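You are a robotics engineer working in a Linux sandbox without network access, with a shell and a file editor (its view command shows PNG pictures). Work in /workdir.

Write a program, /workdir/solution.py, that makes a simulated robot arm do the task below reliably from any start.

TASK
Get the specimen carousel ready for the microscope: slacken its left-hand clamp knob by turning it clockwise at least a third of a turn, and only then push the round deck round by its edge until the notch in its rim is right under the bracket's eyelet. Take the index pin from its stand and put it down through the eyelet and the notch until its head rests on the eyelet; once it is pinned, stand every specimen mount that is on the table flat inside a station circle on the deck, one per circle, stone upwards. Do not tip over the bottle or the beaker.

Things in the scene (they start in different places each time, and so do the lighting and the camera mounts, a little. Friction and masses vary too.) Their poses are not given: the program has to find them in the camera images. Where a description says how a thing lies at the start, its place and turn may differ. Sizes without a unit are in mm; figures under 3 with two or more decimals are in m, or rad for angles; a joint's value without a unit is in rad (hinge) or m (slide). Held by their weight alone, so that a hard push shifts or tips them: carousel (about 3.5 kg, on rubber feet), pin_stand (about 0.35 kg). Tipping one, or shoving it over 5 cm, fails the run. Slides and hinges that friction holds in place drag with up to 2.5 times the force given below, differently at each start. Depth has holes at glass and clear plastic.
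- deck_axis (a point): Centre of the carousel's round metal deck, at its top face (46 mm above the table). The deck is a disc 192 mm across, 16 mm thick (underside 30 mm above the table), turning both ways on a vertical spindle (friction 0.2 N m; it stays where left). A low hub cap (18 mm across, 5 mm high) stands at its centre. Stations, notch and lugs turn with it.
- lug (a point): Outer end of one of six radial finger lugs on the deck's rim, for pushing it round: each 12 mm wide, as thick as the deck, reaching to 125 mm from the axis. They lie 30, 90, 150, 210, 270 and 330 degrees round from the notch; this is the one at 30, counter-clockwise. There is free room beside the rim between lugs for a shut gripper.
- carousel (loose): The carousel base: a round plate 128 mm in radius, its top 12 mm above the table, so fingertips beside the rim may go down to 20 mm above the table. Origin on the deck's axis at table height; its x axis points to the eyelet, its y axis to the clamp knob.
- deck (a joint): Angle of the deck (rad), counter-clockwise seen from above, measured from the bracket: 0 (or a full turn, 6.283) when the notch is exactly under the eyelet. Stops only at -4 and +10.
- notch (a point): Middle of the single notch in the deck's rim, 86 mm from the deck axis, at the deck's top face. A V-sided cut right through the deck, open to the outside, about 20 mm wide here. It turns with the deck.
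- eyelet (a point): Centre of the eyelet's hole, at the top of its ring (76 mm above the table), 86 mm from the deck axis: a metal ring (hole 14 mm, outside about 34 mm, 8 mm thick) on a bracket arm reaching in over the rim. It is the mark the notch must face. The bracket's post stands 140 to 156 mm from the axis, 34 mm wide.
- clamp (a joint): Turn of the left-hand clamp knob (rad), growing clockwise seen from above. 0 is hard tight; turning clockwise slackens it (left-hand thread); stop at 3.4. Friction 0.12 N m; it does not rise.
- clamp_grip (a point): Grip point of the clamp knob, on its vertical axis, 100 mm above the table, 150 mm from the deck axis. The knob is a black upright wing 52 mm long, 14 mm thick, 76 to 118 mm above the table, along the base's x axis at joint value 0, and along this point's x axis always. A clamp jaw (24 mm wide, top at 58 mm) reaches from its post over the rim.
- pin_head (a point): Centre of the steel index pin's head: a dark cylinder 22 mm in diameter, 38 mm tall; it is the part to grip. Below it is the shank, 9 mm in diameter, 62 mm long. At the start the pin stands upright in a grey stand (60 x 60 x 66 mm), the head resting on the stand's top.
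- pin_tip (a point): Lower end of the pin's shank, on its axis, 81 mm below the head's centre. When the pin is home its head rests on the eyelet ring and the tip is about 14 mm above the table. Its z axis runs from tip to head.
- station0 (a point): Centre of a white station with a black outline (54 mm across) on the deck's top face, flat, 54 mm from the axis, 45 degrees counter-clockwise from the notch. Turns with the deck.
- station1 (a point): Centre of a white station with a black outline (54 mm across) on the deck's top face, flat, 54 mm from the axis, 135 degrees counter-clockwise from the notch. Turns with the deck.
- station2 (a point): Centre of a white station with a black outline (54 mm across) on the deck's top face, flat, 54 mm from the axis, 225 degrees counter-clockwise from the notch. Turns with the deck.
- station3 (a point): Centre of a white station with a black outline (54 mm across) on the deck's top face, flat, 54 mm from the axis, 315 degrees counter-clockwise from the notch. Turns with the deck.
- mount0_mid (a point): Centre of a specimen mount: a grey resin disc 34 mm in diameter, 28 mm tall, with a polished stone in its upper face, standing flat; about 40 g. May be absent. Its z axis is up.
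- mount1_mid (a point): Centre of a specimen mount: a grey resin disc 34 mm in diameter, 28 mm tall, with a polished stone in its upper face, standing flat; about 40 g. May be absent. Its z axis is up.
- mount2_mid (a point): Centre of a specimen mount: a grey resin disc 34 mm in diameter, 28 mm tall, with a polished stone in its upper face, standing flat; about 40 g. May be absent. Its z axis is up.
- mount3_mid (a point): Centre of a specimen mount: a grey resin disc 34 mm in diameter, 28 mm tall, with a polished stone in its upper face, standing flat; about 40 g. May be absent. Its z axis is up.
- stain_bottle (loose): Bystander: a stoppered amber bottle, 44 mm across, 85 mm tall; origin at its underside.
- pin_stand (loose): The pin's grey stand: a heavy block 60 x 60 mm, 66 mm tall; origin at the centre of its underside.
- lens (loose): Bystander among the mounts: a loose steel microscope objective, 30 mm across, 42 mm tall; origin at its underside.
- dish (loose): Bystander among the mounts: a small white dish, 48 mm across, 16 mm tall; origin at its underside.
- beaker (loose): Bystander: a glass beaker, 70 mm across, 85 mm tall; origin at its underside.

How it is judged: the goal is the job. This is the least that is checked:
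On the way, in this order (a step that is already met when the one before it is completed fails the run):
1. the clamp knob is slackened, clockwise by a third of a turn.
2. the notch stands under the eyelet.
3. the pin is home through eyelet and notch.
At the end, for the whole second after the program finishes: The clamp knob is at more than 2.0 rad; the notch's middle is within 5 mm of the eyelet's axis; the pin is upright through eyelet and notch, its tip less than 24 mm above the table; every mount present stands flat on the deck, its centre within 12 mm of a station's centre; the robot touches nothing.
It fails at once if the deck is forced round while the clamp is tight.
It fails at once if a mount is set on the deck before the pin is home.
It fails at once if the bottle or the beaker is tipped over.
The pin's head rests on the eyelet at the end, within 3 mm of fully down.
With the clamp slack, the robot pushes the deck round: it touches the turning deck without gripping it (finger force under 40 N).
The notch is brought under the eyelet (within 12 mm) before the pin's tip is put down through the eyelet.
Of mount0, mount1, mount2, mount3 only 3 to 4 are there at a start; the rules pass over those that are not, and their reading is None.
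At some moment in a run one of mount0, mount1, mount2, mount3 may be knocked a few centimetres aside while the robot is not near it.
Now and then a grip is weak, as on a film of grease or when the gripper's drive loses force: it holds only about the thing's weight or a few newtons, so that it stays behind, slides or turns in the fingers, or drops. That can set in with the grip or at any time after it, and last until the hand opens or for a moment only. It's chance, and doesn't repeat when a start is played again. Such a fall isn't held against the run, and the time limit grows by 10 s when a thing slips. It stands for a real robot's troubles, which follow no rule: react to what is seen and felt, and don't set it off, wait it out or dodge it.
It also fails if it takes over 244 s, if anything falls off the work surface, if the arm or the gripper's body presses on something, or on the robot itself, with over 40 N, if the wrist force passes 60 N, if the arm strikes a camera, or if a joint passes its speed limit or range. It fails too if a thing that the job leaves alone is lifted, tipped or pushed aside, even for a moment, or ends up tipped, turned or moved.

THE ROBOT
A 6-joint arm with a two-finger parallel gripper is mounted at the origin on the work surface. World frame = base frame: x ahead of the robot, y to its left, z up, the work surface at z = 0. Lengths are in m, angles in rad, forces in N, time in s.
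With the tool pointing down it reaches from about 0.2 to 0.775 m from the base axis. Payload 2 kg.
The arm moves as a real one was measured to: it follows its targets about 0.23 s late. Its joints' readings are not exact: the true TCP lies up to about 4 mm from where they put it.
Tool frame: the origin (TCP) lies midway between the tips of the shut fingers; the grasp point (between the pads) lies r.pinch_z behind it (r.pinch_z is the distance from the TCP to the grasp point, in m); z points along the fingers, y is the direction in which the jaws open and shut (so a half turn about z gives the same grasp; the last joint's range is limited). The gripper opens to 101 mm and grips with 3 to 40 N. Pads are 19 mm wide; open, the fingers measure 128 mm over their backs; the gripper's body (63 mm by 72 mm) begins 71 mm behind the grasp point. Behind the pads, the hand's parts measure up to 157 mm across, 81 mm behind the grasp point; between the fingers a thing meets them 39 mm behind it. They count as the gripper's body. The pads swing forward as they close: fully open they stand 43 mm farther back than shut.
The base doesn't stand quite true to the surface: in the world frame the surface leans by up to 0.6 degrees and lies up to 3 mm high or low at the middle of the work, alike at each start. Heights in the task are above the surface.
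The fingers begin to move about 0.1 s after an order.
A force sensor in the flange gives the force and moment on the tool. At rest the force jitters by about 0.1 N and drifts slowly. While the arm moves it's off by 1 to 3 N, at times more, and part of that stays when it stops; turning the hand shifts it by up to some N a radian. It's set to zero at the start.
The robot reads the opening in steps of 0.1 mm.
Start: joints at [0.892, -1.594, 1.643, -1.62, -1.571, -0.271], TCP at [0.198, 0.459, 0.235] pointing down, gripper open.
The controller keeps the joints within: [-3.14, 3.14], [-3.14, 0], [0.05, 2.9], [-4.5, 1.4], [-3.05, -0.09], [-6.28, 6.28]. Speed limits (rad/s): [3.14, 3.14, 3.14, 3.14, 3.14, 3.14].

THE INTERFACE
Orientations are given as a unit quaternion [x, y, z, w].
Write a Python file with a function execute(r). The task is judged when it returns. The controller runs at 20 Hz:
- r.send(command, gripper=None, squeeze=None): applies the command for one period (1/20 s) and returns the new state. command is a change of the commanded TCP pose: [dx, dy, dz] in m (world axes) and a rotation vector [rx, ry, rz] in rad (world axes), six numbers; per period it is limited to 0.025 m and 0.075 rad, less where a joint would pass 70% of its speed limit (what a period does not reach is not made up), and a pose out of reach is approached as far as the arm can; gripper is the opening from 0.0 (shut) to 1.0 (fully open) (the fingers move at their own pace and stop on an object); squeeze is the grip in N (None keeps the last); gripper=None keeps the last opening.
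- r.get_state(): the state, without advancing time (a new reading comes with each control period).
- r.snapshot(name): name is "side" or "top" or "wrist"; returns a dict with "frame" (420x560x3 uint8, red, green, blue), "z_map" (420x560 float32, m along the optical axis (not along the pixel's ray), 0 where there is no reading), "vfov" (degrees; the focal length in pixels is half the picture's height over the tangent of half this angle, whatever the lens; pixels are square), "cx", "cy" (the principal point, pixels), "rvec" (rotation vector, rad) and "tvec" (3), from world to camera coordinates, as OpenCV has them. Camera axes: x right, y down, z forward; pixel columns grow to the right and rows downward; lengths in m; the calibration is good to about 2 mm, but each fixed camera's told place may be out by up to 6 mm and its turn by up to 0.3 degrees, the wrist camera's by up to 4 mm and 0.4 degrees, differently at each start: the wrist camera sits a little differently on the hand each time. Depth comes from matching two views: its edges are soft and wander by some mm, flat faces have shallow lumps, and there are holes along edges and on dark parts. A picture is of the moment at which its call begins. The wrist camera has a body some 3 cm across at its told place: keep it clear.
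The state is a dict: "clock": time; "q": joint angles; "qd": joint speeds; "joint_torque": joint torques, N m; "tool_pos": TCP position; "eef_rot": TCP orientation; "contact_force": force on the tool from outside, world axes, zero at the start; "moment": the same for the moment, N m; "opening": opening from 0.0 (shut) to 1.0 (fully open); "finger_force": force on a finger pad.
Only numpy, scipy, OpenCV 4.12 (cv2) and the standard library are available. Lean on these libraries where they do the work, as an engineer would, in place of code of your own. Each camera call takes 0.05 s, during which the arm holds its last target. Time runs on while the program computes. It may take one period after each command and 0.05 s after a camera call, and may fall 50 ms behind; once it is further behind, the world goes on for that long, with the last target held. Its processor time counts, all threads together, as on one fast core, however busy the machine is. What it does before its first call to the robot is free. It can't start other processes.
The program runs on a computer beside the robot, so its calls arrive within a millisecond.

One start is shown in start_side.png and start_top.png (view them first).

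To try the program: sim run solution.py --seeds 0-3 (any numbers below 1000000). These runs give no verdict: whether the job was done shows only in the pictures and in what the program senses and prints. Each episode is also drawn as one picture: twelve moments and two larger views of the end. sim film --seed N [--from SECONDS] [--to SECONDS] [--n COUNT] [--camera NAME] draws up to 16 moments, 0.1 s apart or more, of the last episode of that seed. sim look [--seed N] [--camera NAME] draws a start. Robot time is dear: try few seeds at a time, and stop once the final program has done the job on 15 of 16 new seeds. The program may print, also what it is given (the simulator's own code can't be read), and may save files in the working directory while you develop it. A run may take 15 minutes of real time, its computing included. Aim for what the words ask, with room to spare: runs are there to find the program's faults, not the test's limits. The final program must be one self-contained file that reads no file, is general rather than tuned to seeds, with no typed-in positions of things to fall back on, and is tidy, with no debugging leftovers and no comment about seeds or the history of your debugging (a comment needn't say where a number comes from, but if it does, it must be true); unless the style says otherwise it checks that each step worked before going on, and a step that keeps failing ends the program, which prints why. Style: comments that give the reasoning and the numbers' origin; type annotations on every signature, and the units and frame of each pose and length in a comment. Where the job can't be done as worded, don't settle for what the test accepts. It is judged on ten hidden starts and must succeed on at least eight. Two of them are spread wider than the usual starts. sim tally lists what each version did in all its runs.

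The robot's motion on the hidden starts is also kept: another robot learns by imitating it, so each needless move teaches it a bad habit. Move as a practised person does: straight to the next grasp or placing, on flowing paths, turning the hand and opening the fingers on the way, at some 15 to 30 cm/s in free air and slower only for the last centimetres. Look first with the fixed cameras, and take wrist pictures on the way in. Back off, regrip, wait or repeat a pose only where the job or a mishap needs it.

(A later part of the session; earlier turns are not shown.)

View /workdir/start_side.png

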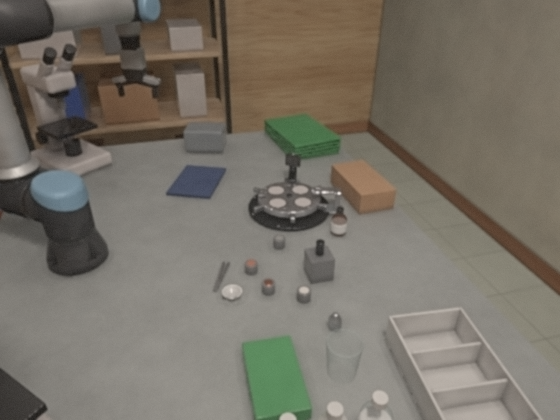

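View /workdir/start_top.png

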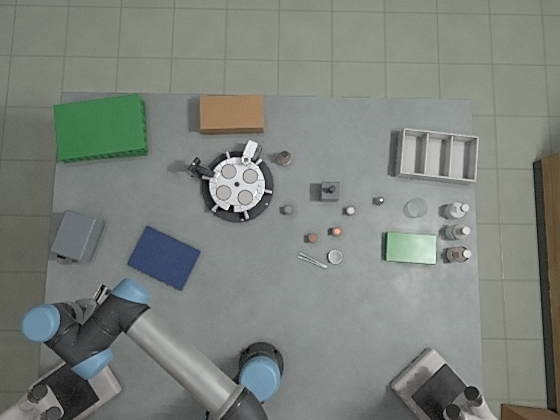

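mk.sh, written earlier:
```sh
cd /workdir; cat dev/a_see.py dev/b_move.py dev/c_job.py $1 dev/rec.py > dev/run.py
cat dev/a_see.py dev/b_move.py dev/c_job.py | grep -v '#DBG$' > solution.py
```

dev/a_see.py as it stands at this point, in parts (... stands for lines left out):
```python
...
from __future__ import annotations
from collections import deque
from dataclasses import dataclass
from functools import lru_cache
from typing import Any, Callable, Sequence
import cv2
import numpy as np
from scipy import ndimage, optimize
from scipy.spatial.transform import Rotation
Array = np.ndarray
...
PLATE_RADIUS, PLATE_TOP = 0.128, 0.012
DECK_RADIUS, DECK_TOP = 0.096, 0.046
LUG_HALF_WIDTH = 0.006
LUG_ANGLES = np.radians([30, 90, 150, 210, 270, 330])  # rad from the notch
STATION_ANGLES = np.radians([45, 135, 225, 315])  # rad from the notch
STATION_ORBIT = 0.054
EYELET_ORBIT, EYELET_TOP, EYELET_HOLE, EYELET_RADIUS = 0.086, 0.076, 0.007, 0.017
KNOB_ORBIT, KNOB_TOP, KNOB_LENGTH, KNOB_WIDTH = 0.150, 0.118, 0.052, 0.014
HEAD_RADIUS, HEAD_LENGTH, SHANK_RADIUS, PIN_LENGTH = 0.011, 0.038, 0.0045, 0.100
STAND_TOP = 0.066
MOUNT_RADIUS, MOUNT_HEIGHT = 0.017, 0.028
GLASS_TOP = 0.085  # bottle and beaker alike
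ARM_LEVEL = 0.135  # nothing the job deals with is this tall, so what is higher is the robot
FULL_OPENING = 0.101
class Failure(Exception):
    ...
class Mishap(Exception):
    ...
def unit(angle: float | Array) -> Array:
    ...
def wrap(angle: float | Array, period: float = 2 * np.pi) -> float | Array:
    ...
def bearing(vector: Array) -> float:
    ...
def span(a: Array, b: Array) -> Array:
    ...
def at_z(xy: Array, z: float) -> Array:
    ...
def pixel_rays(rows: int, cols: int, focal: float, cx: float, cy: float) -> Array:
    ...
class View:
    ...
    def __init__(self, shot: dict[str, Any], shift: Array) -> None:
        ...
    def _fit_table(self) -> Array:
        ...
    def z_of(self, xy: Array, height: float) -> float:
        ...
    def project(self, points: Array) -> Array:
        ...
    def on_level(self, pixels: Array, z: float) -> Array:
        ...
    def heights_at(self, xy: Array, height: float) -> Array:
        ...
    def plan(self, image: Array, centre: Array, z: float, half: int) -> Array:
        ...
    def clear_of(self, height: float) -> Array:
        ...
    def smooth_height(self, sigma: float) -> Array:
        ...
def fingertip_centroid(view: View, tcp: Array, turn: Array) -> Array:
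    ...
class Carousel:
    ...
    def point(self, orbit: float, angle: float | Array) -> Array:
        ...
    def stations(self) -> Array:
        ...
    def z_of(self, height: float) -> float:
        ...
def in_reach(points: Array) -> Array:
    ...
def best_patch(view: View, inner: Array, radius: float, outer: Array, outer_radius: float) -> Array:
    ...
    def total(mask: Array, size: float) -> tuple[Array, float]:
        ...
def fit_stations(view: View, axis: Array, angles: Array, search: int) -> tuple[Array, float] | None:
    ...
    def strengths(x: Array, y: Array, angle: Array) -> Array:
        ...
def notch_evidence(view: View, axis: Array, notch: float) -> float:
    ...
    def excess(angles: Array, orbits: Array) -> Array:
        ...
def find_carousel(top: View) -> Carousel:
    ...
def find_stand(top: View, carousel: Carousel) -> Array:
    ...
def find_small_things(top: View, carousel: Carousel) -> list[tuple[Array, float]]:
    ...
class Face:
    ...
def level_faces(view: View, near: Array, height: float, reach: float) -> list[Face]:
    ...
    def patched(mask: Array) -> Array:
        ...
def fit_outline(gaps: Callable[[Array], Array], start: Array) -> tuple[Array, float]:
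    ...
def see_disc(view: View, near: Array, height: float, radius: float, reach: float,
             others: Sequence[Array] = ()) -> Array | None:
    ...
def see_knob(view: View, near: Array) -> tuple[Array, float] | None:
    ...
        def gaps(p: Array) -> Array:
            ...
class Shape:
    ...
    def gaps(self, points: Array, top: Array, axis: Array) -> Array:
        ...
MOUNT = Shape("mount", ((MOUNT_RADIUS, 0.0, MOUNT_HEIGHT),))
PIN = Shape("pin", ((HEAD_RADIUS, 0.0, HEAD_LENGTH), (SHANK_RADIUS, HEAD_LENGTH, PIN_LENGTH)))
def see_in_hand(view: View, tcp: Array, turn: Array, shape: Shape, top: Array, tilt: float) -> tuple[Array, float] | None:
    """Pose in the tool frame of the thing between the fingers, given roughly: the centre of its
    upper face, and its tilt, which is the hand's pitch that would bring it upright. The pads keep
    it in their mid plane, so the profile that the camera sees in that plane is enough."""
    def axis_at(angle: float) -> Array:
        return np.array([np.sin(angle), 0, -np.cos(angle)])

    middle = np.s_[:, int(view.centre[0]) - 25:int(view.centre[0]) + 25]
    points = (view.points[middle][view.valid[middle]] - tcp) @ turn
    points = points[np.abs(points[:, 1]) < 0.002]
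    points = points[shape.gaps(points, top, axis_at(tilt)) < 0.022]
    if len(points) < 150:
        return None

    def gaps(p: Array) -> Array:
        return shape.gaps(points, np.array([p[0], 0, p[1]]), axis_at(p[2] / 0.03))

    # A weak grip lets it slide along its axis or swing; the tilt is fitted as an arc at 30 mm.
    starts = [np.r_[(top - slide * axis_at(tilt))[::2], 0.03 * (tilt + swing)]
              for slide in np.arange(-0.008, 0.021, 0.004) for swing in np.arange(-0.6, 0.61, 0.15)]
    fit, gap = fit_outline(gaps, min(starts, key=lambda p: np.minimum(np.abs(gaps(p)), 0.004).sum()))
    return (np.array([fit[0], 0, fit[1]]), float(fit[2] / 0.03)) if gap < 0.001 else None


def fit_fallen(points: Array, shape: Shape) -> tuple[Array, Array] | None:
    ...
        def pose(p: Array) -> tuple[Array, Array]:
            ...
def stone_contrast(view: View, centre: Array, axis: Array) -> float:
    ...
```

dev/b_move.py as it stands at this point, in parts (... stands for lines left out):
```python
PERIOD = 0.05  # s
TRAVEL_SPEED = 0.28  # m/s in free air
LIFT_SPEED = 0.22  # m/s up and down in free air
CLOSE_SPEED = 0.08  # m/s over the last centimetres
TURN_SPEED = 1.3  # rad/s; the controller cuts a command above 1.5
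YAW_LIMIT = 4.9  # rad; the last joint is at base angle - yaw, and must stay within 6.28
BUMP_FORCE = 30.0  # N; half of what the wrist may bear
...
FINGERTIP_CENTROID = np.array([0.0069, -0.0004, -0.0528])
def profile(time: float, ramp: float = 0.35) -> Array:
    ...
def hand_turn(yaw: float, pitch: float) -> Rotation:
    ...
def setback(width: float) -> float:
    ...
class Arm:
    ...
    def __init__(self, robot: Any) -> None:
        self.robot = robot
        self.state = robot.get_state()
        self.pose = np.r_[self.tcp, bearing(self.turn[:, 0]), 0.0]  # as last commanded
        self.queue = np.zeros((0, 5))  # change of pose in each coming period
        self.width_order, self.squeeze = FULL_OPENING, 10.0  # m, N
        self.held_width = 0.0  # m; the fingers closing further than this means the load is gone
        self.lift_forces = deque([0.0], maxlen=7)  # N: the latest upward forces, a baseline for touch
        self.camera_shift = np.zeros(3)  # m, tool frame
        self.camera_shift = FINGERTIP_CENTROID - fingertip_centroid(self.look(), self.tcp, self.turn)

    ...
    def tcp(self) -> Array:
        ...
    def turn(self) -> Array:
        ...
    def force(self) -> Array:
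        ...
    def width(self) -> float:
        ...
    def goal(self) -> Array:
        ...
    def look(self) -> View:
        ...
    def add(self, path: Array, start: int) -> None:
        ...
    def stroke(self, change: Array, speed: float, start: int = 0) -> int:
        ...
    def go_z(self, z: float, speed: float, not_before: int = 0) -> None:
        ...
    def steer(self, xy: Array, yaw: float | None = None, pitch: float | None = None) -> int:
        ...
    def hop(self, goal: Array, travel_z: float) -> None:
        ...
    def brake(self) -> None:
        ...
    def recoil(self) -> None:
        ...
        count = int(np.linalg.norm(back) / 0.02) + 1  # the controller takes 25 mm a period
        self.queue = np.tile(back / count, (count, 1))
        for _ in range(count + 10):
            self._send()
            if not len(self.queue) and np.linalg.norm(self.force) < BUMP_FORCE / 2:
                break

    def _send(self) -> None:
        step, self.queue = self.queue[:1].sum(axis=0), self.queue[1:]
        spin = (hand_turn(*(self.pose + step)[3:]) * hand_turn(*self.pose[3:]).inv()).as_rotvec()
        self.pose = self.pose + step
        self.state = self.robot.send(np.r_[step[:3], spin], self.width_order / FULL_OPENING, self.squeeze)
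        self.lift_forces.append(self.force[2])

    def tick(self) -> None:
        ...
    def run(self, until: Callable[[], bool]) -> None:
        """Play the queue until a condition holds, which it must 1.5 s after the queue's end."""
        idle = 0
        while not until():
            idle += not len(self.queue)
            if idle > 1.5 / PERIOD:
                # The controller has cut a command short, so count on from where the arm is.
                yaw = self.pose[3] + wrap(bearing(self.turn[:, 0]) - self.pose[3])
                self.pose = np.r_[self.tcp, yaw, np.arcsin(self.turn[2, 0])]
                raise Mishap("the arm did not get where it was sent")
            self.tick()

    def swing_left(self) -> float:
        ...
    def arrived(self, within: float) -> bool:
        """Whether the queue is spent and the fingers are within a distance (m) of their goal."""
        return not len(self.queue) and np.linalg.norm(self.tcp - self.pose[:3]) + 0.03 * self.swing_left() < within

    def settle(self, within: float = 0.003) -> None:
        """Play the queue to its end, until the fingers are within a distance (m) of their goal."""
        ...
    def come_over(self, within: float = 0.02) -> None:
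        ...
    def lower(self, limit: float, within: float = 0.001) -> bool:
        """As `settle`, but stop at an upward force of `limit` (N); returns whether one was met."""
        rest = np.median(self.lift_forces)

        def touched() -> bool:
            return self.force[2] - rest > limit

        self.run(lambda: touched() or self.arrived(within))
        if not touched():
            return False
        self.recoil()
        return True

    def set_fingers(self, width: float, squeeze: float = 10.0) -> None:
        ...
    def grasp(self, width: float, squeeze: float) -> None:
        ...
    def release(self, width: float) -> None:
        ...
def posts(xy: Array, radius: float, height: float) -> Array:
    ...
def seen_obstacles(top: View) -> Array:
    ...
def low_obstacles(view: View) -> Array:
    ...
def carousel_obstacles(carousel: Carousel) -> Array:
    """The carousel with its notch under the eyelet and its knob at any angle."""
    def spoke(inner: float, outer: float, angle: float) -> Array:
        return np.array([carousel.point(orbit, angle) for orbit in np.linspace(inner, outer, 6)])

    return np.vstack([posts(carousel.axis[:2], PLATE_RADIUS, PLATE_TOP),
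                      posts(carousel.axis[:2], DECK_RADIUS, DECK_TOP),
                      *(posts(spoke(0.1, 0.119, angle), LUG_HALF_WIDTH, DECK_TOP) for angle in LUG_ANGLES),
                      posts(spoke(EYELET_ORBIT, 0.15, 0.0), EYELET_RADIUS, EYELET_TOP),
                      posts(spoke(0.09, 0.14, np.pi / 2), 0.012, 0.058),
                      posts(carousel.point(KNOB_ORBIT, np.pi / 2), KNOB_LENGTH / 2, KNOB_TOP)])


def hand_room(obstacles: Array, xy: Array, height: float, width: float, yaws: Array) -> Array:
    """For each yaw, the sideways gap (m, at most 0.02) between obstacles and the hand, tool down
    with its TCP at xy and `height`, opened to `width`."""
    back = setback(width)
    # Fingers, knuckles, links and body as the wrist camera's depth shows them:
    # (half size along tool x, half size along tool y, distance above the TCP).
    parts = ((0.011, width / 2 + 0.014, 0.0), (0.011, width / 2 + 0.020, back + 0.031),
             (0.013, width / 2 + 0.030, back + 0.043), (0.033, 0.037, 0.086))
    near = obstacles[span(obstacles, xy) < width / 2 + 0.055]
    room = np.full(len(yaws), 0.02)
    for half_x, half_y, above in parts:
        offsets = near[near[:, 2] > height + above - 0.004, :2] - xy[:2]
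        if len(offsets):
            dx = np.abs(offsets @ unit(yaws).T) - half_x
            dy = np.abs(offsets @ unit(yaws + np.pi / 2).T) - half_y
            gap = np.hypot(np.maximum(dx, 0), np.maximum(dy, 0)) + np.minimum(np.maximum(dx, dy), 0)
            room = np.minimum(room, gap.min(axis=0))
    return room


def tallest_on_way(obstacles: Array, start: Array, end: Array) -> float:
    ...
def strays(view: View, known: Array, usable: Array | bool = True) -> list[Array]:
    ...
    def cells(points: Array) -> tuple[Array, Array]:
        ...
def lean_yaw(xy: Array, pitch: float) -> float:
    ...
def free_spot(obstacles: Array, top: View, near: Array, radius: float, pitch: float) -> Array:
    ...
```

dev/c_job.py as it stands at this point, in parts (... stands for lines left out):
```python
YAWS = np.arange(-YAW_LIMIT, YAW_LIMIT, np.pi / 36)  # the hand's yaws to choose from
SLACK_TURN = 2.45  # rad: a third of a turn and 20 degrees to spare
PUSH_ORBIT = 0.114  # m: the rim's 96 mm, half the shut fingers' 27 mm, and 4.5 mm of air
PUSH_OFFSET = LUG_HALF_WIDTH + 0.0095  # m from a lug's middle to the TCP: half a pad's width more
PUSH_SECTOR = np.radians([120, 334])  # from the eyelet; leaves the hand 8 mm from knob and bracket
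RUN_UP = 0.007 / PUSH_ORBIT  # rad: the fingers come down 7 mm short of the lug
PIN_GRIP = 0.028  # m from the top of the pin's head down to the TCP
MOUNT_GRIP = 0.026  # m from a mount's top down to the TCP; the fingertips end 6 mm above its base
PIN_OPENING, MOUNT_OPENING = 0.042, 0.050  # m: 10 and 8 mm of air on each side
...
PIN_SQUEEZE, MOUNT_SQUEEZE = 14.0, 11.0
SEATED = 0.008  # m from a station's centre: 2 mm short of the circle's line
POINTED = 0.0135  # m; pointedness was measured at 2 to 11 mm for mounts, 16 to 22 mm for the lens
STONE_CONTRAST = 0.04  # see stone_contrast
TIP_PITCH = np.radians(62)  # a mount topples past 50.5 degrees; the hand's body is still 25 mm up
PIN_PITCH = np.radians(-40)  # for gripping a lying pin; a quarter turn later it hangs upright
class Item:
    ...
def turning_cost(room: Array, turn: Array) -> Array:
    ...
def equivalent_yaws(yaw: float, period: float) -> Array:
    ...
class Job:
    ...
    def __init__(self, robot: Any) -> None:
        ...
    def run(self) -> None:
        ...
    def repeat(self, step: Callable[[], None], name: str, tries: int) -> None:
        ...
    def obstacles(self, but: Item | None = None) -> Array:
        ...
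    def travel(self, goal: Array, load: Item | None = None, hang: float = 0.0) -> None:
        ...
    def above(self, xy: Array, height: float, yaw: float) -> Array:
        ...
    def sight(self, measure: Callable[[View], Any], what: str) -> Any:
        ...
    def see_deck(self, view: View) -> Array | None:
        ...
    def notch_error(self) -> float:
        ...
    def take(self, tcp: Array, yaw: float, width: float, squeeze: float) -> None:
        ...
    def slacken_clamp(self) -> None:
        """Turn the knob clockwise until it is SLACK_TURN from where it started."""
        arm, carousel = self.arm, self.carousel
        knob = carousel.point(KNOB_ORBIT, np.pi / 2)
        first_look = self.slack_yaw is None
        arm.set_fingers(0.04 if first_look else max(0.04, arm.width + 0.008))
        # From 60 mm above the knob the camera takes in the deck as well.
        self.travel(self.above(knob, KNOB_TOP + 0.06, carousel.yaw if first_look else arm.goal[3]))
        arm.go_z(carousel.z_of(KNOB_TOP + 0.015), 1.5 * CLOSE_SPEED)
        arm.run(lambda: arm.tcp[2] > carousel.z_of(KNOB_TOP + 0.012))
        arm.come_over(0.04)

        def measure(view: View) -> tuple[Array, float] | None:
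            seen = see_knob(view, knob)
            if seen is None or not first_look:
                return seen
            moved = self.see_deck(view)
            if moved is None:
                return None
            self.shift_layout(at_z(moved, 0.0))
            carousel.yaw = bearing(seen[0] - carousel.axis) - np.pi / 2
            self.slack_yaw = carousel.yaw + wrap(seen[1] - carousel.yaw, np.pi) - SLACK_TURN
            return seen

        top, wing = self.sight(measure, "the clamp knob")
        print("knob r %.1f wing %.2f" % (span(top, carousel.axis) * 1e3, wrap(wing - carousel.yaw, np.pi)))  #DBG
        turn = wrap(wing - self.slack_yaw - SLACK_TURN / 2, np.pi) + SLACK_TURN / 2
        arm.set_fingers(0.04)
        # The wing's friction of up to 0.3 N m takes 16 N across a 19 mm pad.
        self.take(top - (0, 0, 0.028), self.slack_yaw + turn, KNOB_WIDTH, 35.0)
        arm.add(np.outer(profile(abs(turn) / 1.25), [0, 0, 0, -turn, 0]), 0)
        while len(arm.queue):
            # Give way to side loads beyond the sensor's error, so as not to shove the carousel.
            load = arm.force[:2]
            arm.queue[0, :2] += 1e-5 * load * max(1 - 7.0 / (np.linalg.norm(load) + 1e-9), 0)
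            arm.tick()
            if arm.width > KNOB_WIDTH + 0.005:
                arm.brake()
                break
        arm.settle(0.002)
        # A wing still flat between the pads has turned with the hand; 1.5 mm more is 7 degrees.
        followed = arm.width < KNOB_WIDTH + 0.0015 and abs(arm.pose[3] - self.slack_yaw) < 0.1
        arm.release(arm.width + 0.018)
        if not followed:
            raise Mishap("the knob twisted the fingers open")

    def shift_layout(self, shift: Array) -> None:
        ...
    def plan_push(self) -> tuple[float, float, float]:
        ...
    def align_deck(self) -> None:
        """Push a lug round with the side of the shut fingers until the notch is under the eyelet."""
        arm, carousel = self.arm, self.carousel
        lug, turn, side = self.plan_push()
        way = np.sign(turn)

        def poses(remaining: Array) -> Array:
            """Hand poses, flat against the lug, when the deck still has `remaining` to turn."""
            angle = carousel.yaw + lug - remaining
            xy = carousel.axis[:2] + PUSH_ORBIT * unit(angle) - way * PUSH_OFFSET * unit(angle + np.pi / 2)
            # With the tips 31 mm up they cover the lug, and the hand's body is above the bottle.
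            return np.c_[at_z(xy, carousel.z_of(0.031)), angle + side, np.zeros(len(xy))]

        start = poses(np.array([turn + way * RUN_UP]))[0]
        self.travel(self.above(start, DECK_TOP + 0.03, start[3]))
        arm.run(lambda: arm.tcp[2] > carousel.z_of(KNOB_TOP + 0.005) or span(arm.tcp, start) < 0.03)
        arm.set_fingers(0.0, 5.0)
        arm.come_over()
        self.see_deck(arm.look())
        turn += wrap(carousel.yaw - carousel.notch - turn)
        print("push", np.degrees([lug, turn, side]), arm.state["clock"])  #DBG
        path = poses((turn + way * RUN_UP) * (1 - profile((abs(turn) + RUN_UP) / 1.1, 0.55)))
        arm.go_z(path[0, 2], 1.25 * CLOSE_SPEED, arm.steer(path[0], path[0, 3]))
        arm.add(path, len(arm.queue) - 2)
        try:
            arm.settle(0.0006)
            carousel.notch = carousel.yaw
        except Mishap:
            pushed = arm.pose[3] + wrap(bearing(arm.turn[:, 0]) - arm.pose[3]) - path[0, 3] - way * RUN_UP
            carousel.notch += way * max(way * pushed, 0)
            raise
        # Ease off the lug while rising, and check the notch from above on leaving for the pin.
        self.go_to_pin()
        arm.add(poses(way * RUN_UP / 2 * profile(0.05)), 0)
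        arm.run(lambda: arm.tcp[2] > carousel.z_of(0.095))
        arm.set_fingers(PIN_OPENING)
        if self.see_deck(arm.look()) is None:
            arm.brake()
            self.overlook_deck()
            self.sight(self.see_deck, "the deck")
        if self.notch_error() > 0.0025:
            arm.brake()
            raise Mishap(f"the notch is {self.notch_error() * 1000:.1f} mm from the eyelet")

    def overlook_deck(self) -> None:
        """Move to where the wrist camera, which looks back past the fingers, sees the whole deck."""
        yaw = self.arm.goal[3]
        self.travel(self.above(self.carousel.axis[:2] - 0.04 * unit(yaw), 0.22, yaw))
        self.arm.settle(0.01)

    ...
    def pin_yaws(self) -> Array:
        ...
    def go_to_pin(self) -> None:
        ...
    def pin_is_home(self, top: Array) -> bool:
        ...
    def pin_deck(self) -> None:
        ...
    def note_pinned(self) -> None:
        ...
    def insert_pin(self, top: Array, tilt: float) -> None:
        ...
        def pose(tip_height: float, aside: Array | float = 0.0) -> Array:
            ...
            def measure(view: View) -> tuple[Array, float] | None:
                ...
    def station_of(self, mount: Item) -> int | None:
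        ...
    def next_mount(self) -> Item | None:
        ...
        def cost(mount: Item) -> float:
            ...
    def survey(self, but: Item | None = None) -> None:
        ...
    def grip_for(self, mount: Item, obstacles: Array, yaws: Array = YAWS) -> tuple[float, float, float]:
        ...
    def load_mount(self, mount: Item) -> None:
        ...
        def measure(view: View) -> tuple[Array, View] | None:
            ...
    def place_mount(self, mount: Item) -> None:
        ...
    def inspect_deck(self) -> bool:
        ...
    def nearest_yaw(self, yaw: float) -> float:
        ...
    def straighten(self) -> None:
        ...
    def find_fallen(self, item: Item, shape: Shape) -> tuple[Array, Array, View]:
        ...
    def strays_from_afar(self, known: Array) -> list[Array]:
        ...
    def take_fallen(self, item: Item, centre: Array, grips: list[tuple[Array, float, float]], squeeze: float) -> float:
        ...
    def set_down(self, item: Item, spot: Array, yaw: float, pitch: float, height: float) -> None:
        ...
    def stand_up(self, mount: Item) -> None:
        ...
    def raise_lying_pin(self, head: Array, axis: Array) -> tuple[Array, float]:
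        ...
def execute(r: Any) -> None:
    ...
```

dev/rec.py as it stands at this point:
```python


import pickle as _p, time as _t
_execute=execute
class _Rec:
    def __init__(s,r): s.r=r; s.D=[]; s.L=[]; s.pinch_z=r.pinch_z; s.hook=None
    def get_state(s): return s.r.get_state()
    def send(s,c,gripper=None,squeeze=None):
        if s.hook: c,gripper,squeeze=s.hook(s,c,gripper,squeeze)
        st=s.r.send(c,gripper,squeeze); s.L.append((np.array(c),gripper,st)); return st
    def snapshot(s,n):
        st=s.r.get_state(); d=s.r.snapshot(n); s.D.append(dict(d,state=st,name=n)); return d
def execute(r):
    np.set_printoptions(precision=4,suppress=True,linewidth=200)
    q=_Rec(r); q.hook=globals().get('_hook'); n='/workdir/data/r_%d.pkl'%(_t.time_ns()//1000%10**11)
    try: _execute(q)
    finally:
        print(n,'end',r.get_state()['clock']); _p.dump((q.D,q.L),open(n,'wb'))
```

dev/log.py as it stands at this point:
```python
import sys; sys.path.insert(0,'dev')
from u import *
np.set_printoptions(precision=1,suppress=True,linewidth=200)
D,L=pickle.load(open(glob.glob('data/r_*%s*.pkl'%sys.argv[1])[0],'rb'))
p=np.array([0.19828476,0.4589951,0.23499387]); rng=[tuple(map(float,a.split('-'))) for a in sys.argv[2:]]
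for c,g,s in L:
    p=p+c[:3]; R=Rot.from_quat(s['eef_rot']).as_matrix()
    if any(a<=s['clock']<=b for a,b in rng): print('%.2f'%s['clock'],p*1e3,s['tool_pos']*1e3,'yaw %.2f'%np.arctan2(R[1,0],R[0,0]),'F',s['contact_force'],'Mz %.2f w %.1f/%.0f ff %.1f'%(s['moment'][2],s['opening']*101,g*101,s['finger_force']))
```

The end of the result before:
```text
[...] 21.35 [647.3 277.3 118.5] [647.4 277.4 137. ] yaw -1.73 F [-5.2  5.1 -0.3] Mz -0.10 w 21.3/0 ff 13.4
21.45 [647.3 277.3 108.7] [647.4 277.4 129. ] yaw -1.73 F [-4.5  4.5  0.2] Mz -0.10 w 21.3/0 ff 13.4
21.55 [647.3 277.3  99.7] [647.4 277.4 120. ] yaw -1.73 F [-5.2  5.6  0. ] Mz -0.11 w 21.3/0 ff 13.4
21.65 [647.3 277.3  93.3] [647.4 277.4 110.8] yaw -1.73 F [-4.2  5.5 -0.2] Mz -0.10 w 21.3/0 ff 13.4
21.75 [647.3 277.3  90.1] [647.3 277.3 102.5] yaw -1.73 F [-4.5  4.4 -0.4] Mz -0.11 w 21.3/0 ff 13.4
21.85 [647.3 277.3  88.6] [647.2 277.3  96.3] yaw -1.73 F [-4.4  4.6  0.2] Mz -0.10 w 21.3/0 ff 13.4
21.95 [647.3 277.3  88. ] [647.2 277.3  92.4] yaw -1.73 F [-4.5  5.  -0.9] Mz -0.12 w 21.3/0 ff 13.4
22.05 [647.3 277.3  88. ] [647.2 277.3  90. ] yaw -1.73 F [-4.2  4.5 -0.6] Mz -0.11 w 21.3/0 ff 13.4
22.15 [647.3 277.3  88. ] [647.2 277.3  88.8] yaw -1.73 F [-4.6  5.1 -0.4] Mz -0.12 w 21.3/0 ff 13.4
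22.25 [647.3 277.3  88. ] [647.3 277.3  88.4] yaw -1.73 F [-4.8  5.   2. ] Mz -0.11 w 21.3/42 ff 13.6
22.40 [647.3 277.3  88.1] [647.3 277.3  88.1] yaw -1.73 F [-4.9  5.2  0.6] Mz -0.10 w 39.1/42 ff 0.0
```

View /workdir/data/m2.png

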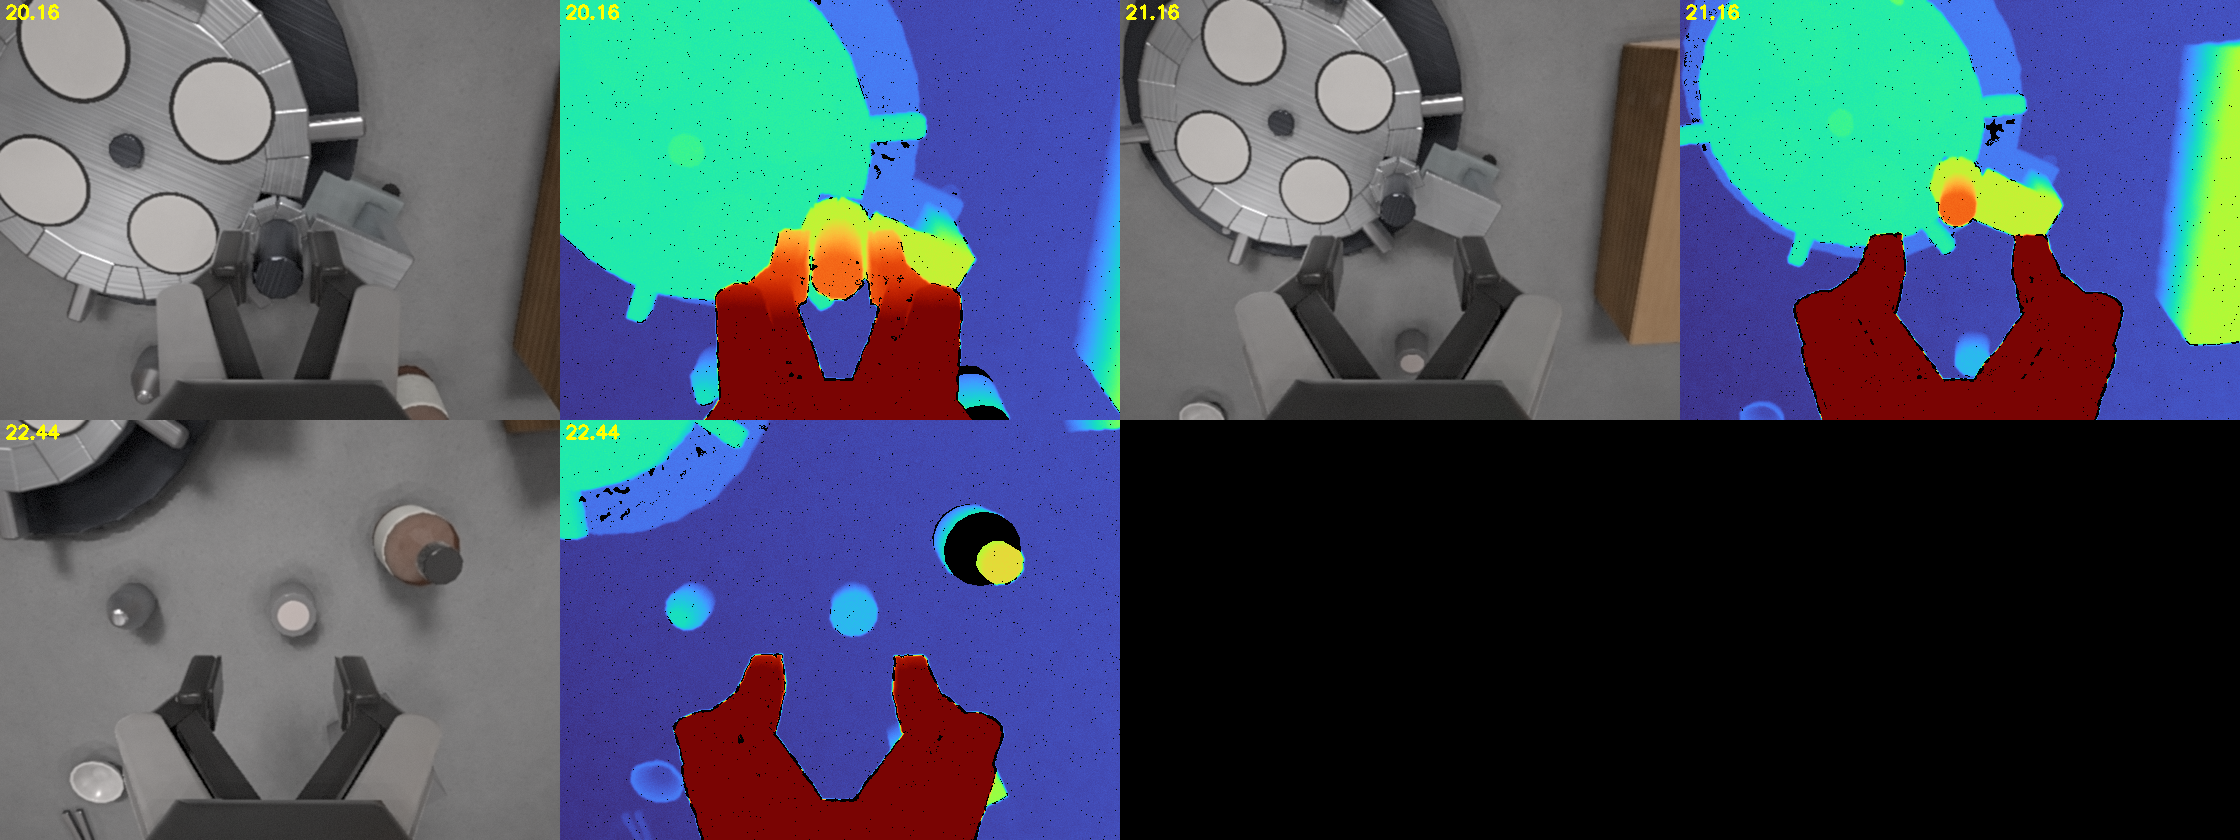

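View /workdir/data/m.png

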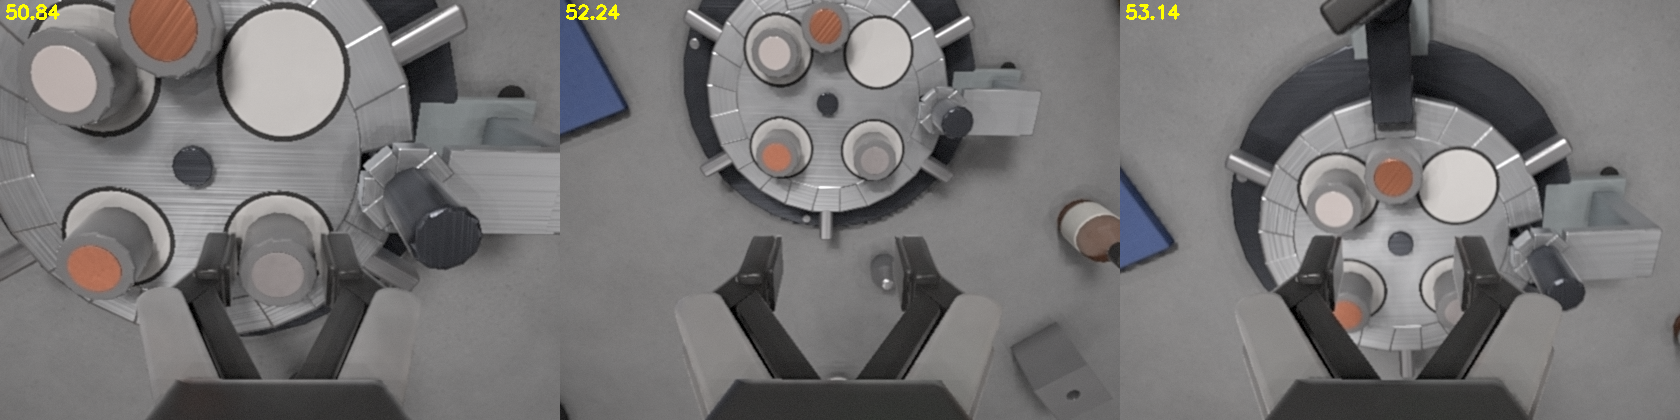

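```bash
cd /workdir; cat > dev/ed.py <<'E'
def edit(f,*pairs):
    f='/workdir/dev/'+f
    s=open(f).read()
    for a,b in pairs:
        assert s.count(a)==1,(s.count(a),a)
        s=s.replace(a,b)
    open(f,'w').write(s)
E
python3 - <<'E'
import sys; sys.path.insert(0,'dev')
from ed import edit
edit('a_see.py',('''    fit, gap = fit_outline(gaps, min(starts, key=lambda p: np.minimum(np.abs(gaps(p)), 0.004).sum()))
    return (np.array([fit[0], 0, fit[1]]), float(fit[2] / 0.03)) if gap < 0.001 else None
''','''    fit, _ = fit_outline(gaps, min(starts, key=lambda p: np.minimum(np.abs(gaps(p)), 0.004).sum()))
    # What it stands on adds points too, so go by how many fit: its upper face alone gives 300.
    if (np.abs(gaps(fit)) < 0.001).sum() < 350:
        return None
    return np.array([fit[0], 0, fit[1]]), float(fit[2] / 0.03)
'''))
edit('b_move.py',('''def hand_room(obstacles: Array, xy: Array, height: float, width: float, yaws: Array) -> Array:
    """For each yaw, the sideways gap (m, at most 0.02) between obstacles and the hand, tool down
    with its TCP at xy and `height`, opened to `width`."""
    back = setback(width)
''','''def hand_room(obstacles: Array, xy: Array, height: float, width: float, yaws: Array) -> Array:
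    """For each yaw, the sideways gap (m, at most 0.02) between obstacles and the hand, tool down
    with its TCP at xy and `height`, opened to `width` round a thing 16 mm narrower."""
    back = setback(width)
'''),("width / 2 + 0.014, 0.0)","width / 2 + 0.014, setback(width - 0.016))"),("above - 0.004, :2]","above - 0.0025, :2]"),
('''                      posts(carousel.axis[:2], DECK_RADIUS, DECK_TOP),
''','''                      posts(carousel.axis[:2], DECK_RADIUS, DECK_TOP),
                      posts(carousel.axis[:2], 0.009, DECK_TOP + 0.005),
'''),
('''        """Whether the queue is spent and the fingers are within a distance (m) of their goal."""
        return not len(self.queue) and np.linalg.norm(self.tcp - self.pose[:3]) + 0.03 * self.swing_left() < within
''','''        """Whether the queue is spent and the fingers are within a distance (m) of their goal.
        A light load holds the arm off a little, so after 0.45 s, twice its lag, 4 mm will do."""
        left = np.linalg.norm(self.tcp - self.pose[:3]) + 0.03 * self.swing_left()
        return not len(self.queue) and left < (max(within, 0.004) if self.idle * PERIOD >= 0.45 else within)
'''),
("        self.width_order, self.squeeze = FULL","        self.idle = 0  # periods since the queue ran out\n        self.width_order, self.squeeze = FULL"),
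("        step, self.queue = self.queue[:1]","        self.idle = 0 if len(self.queue) else self.idle + 1\n        step, self.queue = self.queue[:1]"),
('''        idle = 0
        while not until():
            idle += not len(self.queue)
            if idle > 1.5 / PERIOD:
''','''        self.idle = 0
        while not until():
            if self.idle * PERIOD > 1.5:
'''),
("    def _send(self) -> None:\n",'    def _send(self) -> None:\n        """Send the next step of the queue, or hold still if there is none."""\n'))
edit('c_job.py',("0.04 * unit(yaw), 0.22","0.02 * unit(yaw), 0.22"),("arm.settle(0.0006)","arm.settle(0.001)"),
("        arm.add(np.outer(profile(abs(turn) / 1.25)","        rest = np.median(arm.forces, axis=0)\n        arm.add(np.outer(profile(abs(turn) / 1.25)"),
("load = arm.force[:2]\n","load = (arm.force - rest)[:2]\n"),("1 - 7.0 /","1 - 6.0 /"))
edit('b_move.py',("self.lift_forces = deque([0.0], maxlen=7)  # N: the latest upward forces, a baseline for touch","self.forces = deque([self.force], maxlen=7)  # the latest readings, as a baseline for touch"),
("self.lift_forces.append(self.force[2])","self.forces.append(self.force)"),("np.median(self.lift_forces)","np.median(self.forces, axis=0)[2]"))
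edit('rec.py',("_p.dump((q.D,q.L),open(n,'wb'))","_p.dump(([dict(d,z_map=(np.clip(d['z_map'],0,6)*1e4).astype('u2')) for d in q.D[-45:]+q.D[:-45][:3]],q.L),open(n,'wb'))"))
edit('u.py',("def bgr(","def load(k):\n    D,L=pickle.load(open(glob.glob('data/r_*%s*.pkl'%k)[0],'rb'))\n    for d in D:\n        if d['z_map'].dtype==np.uint16: d['z_map']=d['z_map'].astype('f4')/1e4\n    return sorted(D,key=lambda d:d['state']['clock']),L\ndef bgr("))
for f in('log.py','shots.py','t4.py'): edit(f,("pickle.load(open(glob.glob('data/r_*%s*.pkl'%sys.argv[1])[0],'rb'))","load(sys.argv[1])"))
E
cat > dev/hook_m.py <<'E'


_H=dict(n=0,t=0,held=False,left=0)
_DROPS={3:28,5:34,8:26}
def _hook(s,c,g,sq):
    st=s.r.get_state(); held=st['finger_force']>6 and st['opening']>.08
    if held and not _H['held']: _H['n']+=1; _H['t']=0
    _H['held']=held; _H['t']+=1
    if held and _DROPS.get(_H['n'])==_H['t']: _H['left']=3; _H['g']=st['opening']+.05; print('HOOK drop',st['clock'],st['tool_pos'])
    if _H['left']>0: _H['left']-=1; g=_H['g']
    return c,g,sq
E
rm data/r_15737189332.pkl; sh dev/mk.sh dev/hook_m.py; sim run dev/run.py --seeds 3-5
```

```text
seed 3: ran (32.92 s, 1.12 s of it while the program computed)
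  peaks (forces smoothed over 0.04 s; joint_speed as a share of its limit): {'wrist_N': 9.32, 'joint_speed': 0.39}
  printed:
       deck moved [1.     7.5    1.3485] notch 80.95 1.9917
    knob r 149.3 wing -0.11
       deck moved [ 2.     -3.     -0.3327] notch 80.65 7.9917
    push [ 210.      -80.6512 -450.    ] 7.9917
       deck moved [-1.     -0.5     0.7708] notch 0.29 11.7917
       deck moved [ 0.     1.    -0.192] notch -0.29 17.8917
    pin in hand [  0.1088   0.     -27.1647] 0.4724610759727374
    pin down False 0.8292056048303797 [-0.8339 -0.0026 -0.5194] 19.8917
    pin seen [ 0.1245 -0.1854  0.0173]
    mount off [0.3098 0.2099] stone 0.114 21.8917
    HOOK drop 24.7917 [ 0.5297 -0.0129  0.1475]
    loading a mount: the load slipped out of the fingers
       at 25.1417 [0.5657 0.0736 0.1511]
       fallen [ 0.5033 -0.0506  0.0305] 1946 (array([ 0.5039, -0.066 ,  0.0193]), array([ 0.0099, -0.9997, -0.0219])) 27.3417
       fallen [ 0.5031 -0.0506  0.0305] 1963 (array([ 0.5038, -0.0381,  0.0199]), array([0.0122, 0.9999, 0.0113])) 27.4917
       fallen [ 0.5034 -0.0497  0.0304] 1918 (array([ 0.5036, -0.0376,  0.0197]), array([ 0.018 ,  0.9998, -0.0044])) 28.4167
       fallen [ 0.5031 -0.0497  0.0303] 1903 (array([ 0.5033, -0.0374,  0.0197]), array([0.0093, 1.    , 0.002 ])) 28.5333
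       fallen [ 0.5032 -0.0498  0.0303] 1912 (array([ 0.5029, -0.0657,  0.0199]), array([-0.0319, -0.9994,  0.0132])) 29.0
       fallen [ 0.5031 -0.0499  0.0304] 1907 (array([ 0.5029, -0.0657,  0.0199]), array([-0.0349, -0.9994,  0.0064])) 29.1333
       fallen [ 0.5034 -0.0499  0.0303] 1926 (array([ 0.5028, -0.0657,  0.02  ]), array([-0.0287, -0.9995,  0.0149])) 29.5333
       fallen [ 0.5035 -0.05    0.0302] 1925 (array([ 0.5028, -0.0657,  0.0201]), array([-0.0272, -0.9995,  0.0177])) 29.6667
       fallen [ 0.5036 -0.0497  0.0303] 1902 (array([ 0.5032, -0.0655,  0.0194]), array([-0.0149, -0.9997, -0.0179])) 30.1333
       fallen [ 0.5032 -0.0499  0.0303] 1904 (array([ 0.5028, -0.0655,  0.0196]), array([-0.0484, -0.9988, -0.0012])) 30.2333
       fallen [ 0.5037 -0.0498  0.0301] 1928 (array([ 0.5031, -0.0656,  0.0199]), array([-0.0224, -0.9997,  0.0082])) 30.7
       fallen [ 0.5034 -0.0498  0.0304] 1904 (array([ 0.5036, -0.0376,  0.0197]), array([ 0.0203,  0.9998, -0.0045])) 30.8083
       fallen [ 0.5036 -0.0498  0.0302] 1929 (array([ 0.5038, -0.0375,  0.0198]), array([ 0.0258,  0.9997, -0.0018])) 31.2667
       fallen [ 0.5033 -0.0498  0.0303] 1926 (array([ 0.5037, -0.0375,  0.0199]), array([0.0133, 0.9999, 0.011 ])) 31.4083
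    Stopped: a fallen mount cannot be stood up
    /workdir/data/r_15881040852.pkl end 31.5333
seed 4: ran (32.56 s, 0.91 s of it while the program computed)
  peaks (forces smoothed over 0.04 s; joint_speed as a share of its limit): {'wrist_N': 8.68, 'joint_speed': 0.48}
  printed:
       deck moved [7.5    3.5    3.1099] notch -154.07 2.3083
    knob r 149.0 wing -0.10
       deck moved [ 0.75  -1.25   1.002] notch -154.13 7.9583
    push [ 330.      154.1302 -270.    ] 7.9583
       deck moved [-1.     -1.     -0.6344] notch 0.86 12.9083
       deck moved [ 0.     -0.25    0.0365] notch 0.86 17.1583
    pin in hand [ -0.2322   0.     -27.2376] -0.300736715553054
    pin down False 0.846857953600566 [ 0.5857 -0.124  -0.2856] 19.1583
    pin seen [-0.2168 -0.8195 -0.3122]
    mount off [3.3302 0.3206] stone 0.417 21.0583
    HOOK drop 23.9583 [ 0.5555 -0.1023  0.1186]
    loading a mount: the load slipped out of the fingers
       at 24.3083 [ 0.5539 -0.0054  0.1195]
       fallen [ 0.4922 -0.0251  0.0297] 1784 (array([ 0.5056, -0.0276,  0.0189]), array([ 0.9997, -0.0223,  0.012 ])) 26.4083
       fallen [ 0.492  -0.0252  0.0296] 1755 (array([ 0.4773, -0.0271,  0.0185]), array([-0.9999,  0.017 , -0.0019])) 26.5167
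       fallen [ 0.4936 -0.0262  0.0291] 1889 (array([ 0.478 , -0.0259,  0.0187]), array([-0.9999,  0.0132, -0.0001])) 28.1833
       fallen [ 0.4936 -0.0261  0.0296] 1818 (array([ 0.4777, -0.0258,  0.0185]), array([-0.9996,  0.0206, -0.0203])) 28.2917
       fallen [ 0.4937 -0.026   0.0296] 1830 (array([ 0.5058, -0.0262,  0.0188]), array([ 0.9997, -0.0242, -0.0007])) 28.75
       fallen [ 0.4937 -0.026   0.0294] 1842 (array([ 0.5059, -0.0263,  0.0187]), array([ 0.9996, -0.0266, -0.0002])) 28.85
       fallen [ 0.4937 -0.026   0.0295] 1852 (array([ 0.5058, -0.0263,  0.019 ]), array([ 0.9996, -0.0286,  0.0087])) 29.325
       fallen [ 0.4939 -0.026   0.0294] 1846 (array([ 0.4779, -0.0258,  0.0185]), array([-0.9996,  0.0215, -0.0181])) 29.45
       fallen [ 0.4937 -0.0261  0.0295] 1866 (array([ 0.5059, -0.0265,  0.0186]), array([ 0.9997, -0.0211, -0.0133])) 29.9167
       fallen [ 0.4936 -0.0259  0.0294] 1835 (array([ 0.4778, -0.026 ,  0.0185]), array([-0.9999,  0.0066, -0.013 ])) 29.9667
       fallen [ 0.4938 -0.0261  0.0294] 1858 (array([ 0.5059, -0.0264,  0.0191]), array([ 0.9995, -0.0227,  0.0221])) 30.4417
       fallen [ 0.4934 -0.0259  0.0293] 1869 (array([ 0.5056, -0.0265,  0.019 ]), array([ 0.9995, -0.0274,  0.0167])) 30.5417
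       fallen [ 0.4936 -0.0261  0.0293] 1857 (array([ 0.4778, -0.026 ,  0.0186]), array([-0.9999,  0.0145,  0.0003])) 31.0
       fallen [ 0.4937 -0.0258  0.0293] 1840 (array([ 0.478 , -0.0257,  0.0184]), array([-0.9997,  0.0213, -0.0117])) 31.05
    Stopped: a fallen mount cannot be stood up
    /workdir/data/r_15881037554.pkl end 31.2083
seed 5: ran (31.7 s, 1.05 s of it while the program computed)
  peaks (forces smoothed over 0.04 s; joint_speed as a share of its limit): {'wrist_N': 11.04, 'joint_speed': 0.39}
  printed:
       deck moved [2.25   1.75   2.9124] notch 71.32 1.9
    knob r 150.4 wing -0.09
       deck moved [ 2.     -2.     -0.1206] notch 70.58 7.8
    push [ 210.      -70.5761 -450.    ] 7.8
       deck moved [-0.5    -0.5     0.5733] notch -0.29 11.5
       deck moved [-0.5     1.5    -0.7951] notch -0.29 16.3
    pin in hand [ -0.2984   0.     -27.3701] -0.1472297613388241
    pin down False 0.8407327097240402 [-1.4628 -1.3916 -0.5158] 18.3
    pin seen [ 0.1787 -0.4275 -0.0592]
    mount off [4.1862 1.3124] stone 0.457 19.7
    HOOK drop 22.7 [0.5841 0.0705 0.1197]
    loading a mount: the load slipped out of the fingers
       at 23.1 [0.5197 0.1542 0.1172]
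       fallen [0.4968 0.1294 0.0766] 2360 (array([0.4829, 0.1273, 0.0651]), array([-0.9993,  0.0377, -0.0087])) 25.15
       fallen [0.4968 0.1293 0.0765] 2388 (array([0.5103, 0.1261, 0.0655]), array([ 0.9986, -0.0505,  0.0183])) 25.2
       fallen [0.4946 0.1273 0.0758] 2526 (array([0.5106, 0.1263, 0.0651]), array([ 0.9986, -0.0525, -0.0009])) 27.1667
       fallen [0.4947 0.127  0.0758] 2505 (array([0.4827, 0.1277, 0.0651]), array([-0.9986,  0.0534,  0.0031])) 27.275
       fallen [0.4944 0.1269 0.0758] 2502 (array([0.4826, 0.1274, 0.0651]), array([-0.9993,  0.0375,  0.0057])) 27.7417
       fallen [0.4947 0.1269 0.0757] 2517 (array([0.5106, 0.1262, 0.065 ]), array([ 0.9989, -0.0465, -0.0006])) 27.9
       fallen [0.4945 0.1269 0.0758] 2506 (array([0.5105, 0.1264, 0.0649]), array([ 0.9994, -0.0333, -0.0022])) 28.375
       fallen [0.4946 0.127  0.0757] 2529 (array([0.4826, 0.1272, 0.0648]), array([-0.9997,  0.0204, -0.0121])) 28.475
       fallen [0.4945 0.1268 0.0758] 2506 (array([0.5105, 0.1263, 0.0651]), array([ 0.9991, -0.0412, -0.0033])) 28.95
       fallen [0.4948 0.1269 0.0759] 2513 (array([0.4827, 0.1276, 0.065 ]), array([-0.9988,  0.0493, -0.0034])) 29.1167
       fallen [0.4947 0.1269 0.0759] 2503 (array([0.4828, 0.1274, 0.0651]), array([-0.9989,  0.0461,  0.0017])) 29.5667
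       fallen [0.4946 0.1269 0.076 ] 2493 (array([0.4829, 0.1277, 0.0649]), array([-0.9982,  0.06  , -0.0048])) 29.6167
       fallen [0.4947 0.1269 0.0758] 2485 (array([0.5107, 0.1259, 0.0649]), array([ 0.9984, -0.0568, -0.0067])) 30.15
       fallen [0.4945 0.127  0.0758] 2495 (array([0.4827, 0.1276, 0.0651]), array([-0.9991,  0.0426,  0.0025])) 30.2917
    Stopped: a fallen mount cannot be stood up
    /workdir/data/r_15881045255.pkl end 30.4
seed 3 drawn, picture: /workdir/pics/film_21_3.png
seed 4 drawn, picture: /workdir/pics/film_21_4.png
seed 5 drawn, picture: /workdir/pics/film_21_5.png
3 run
```

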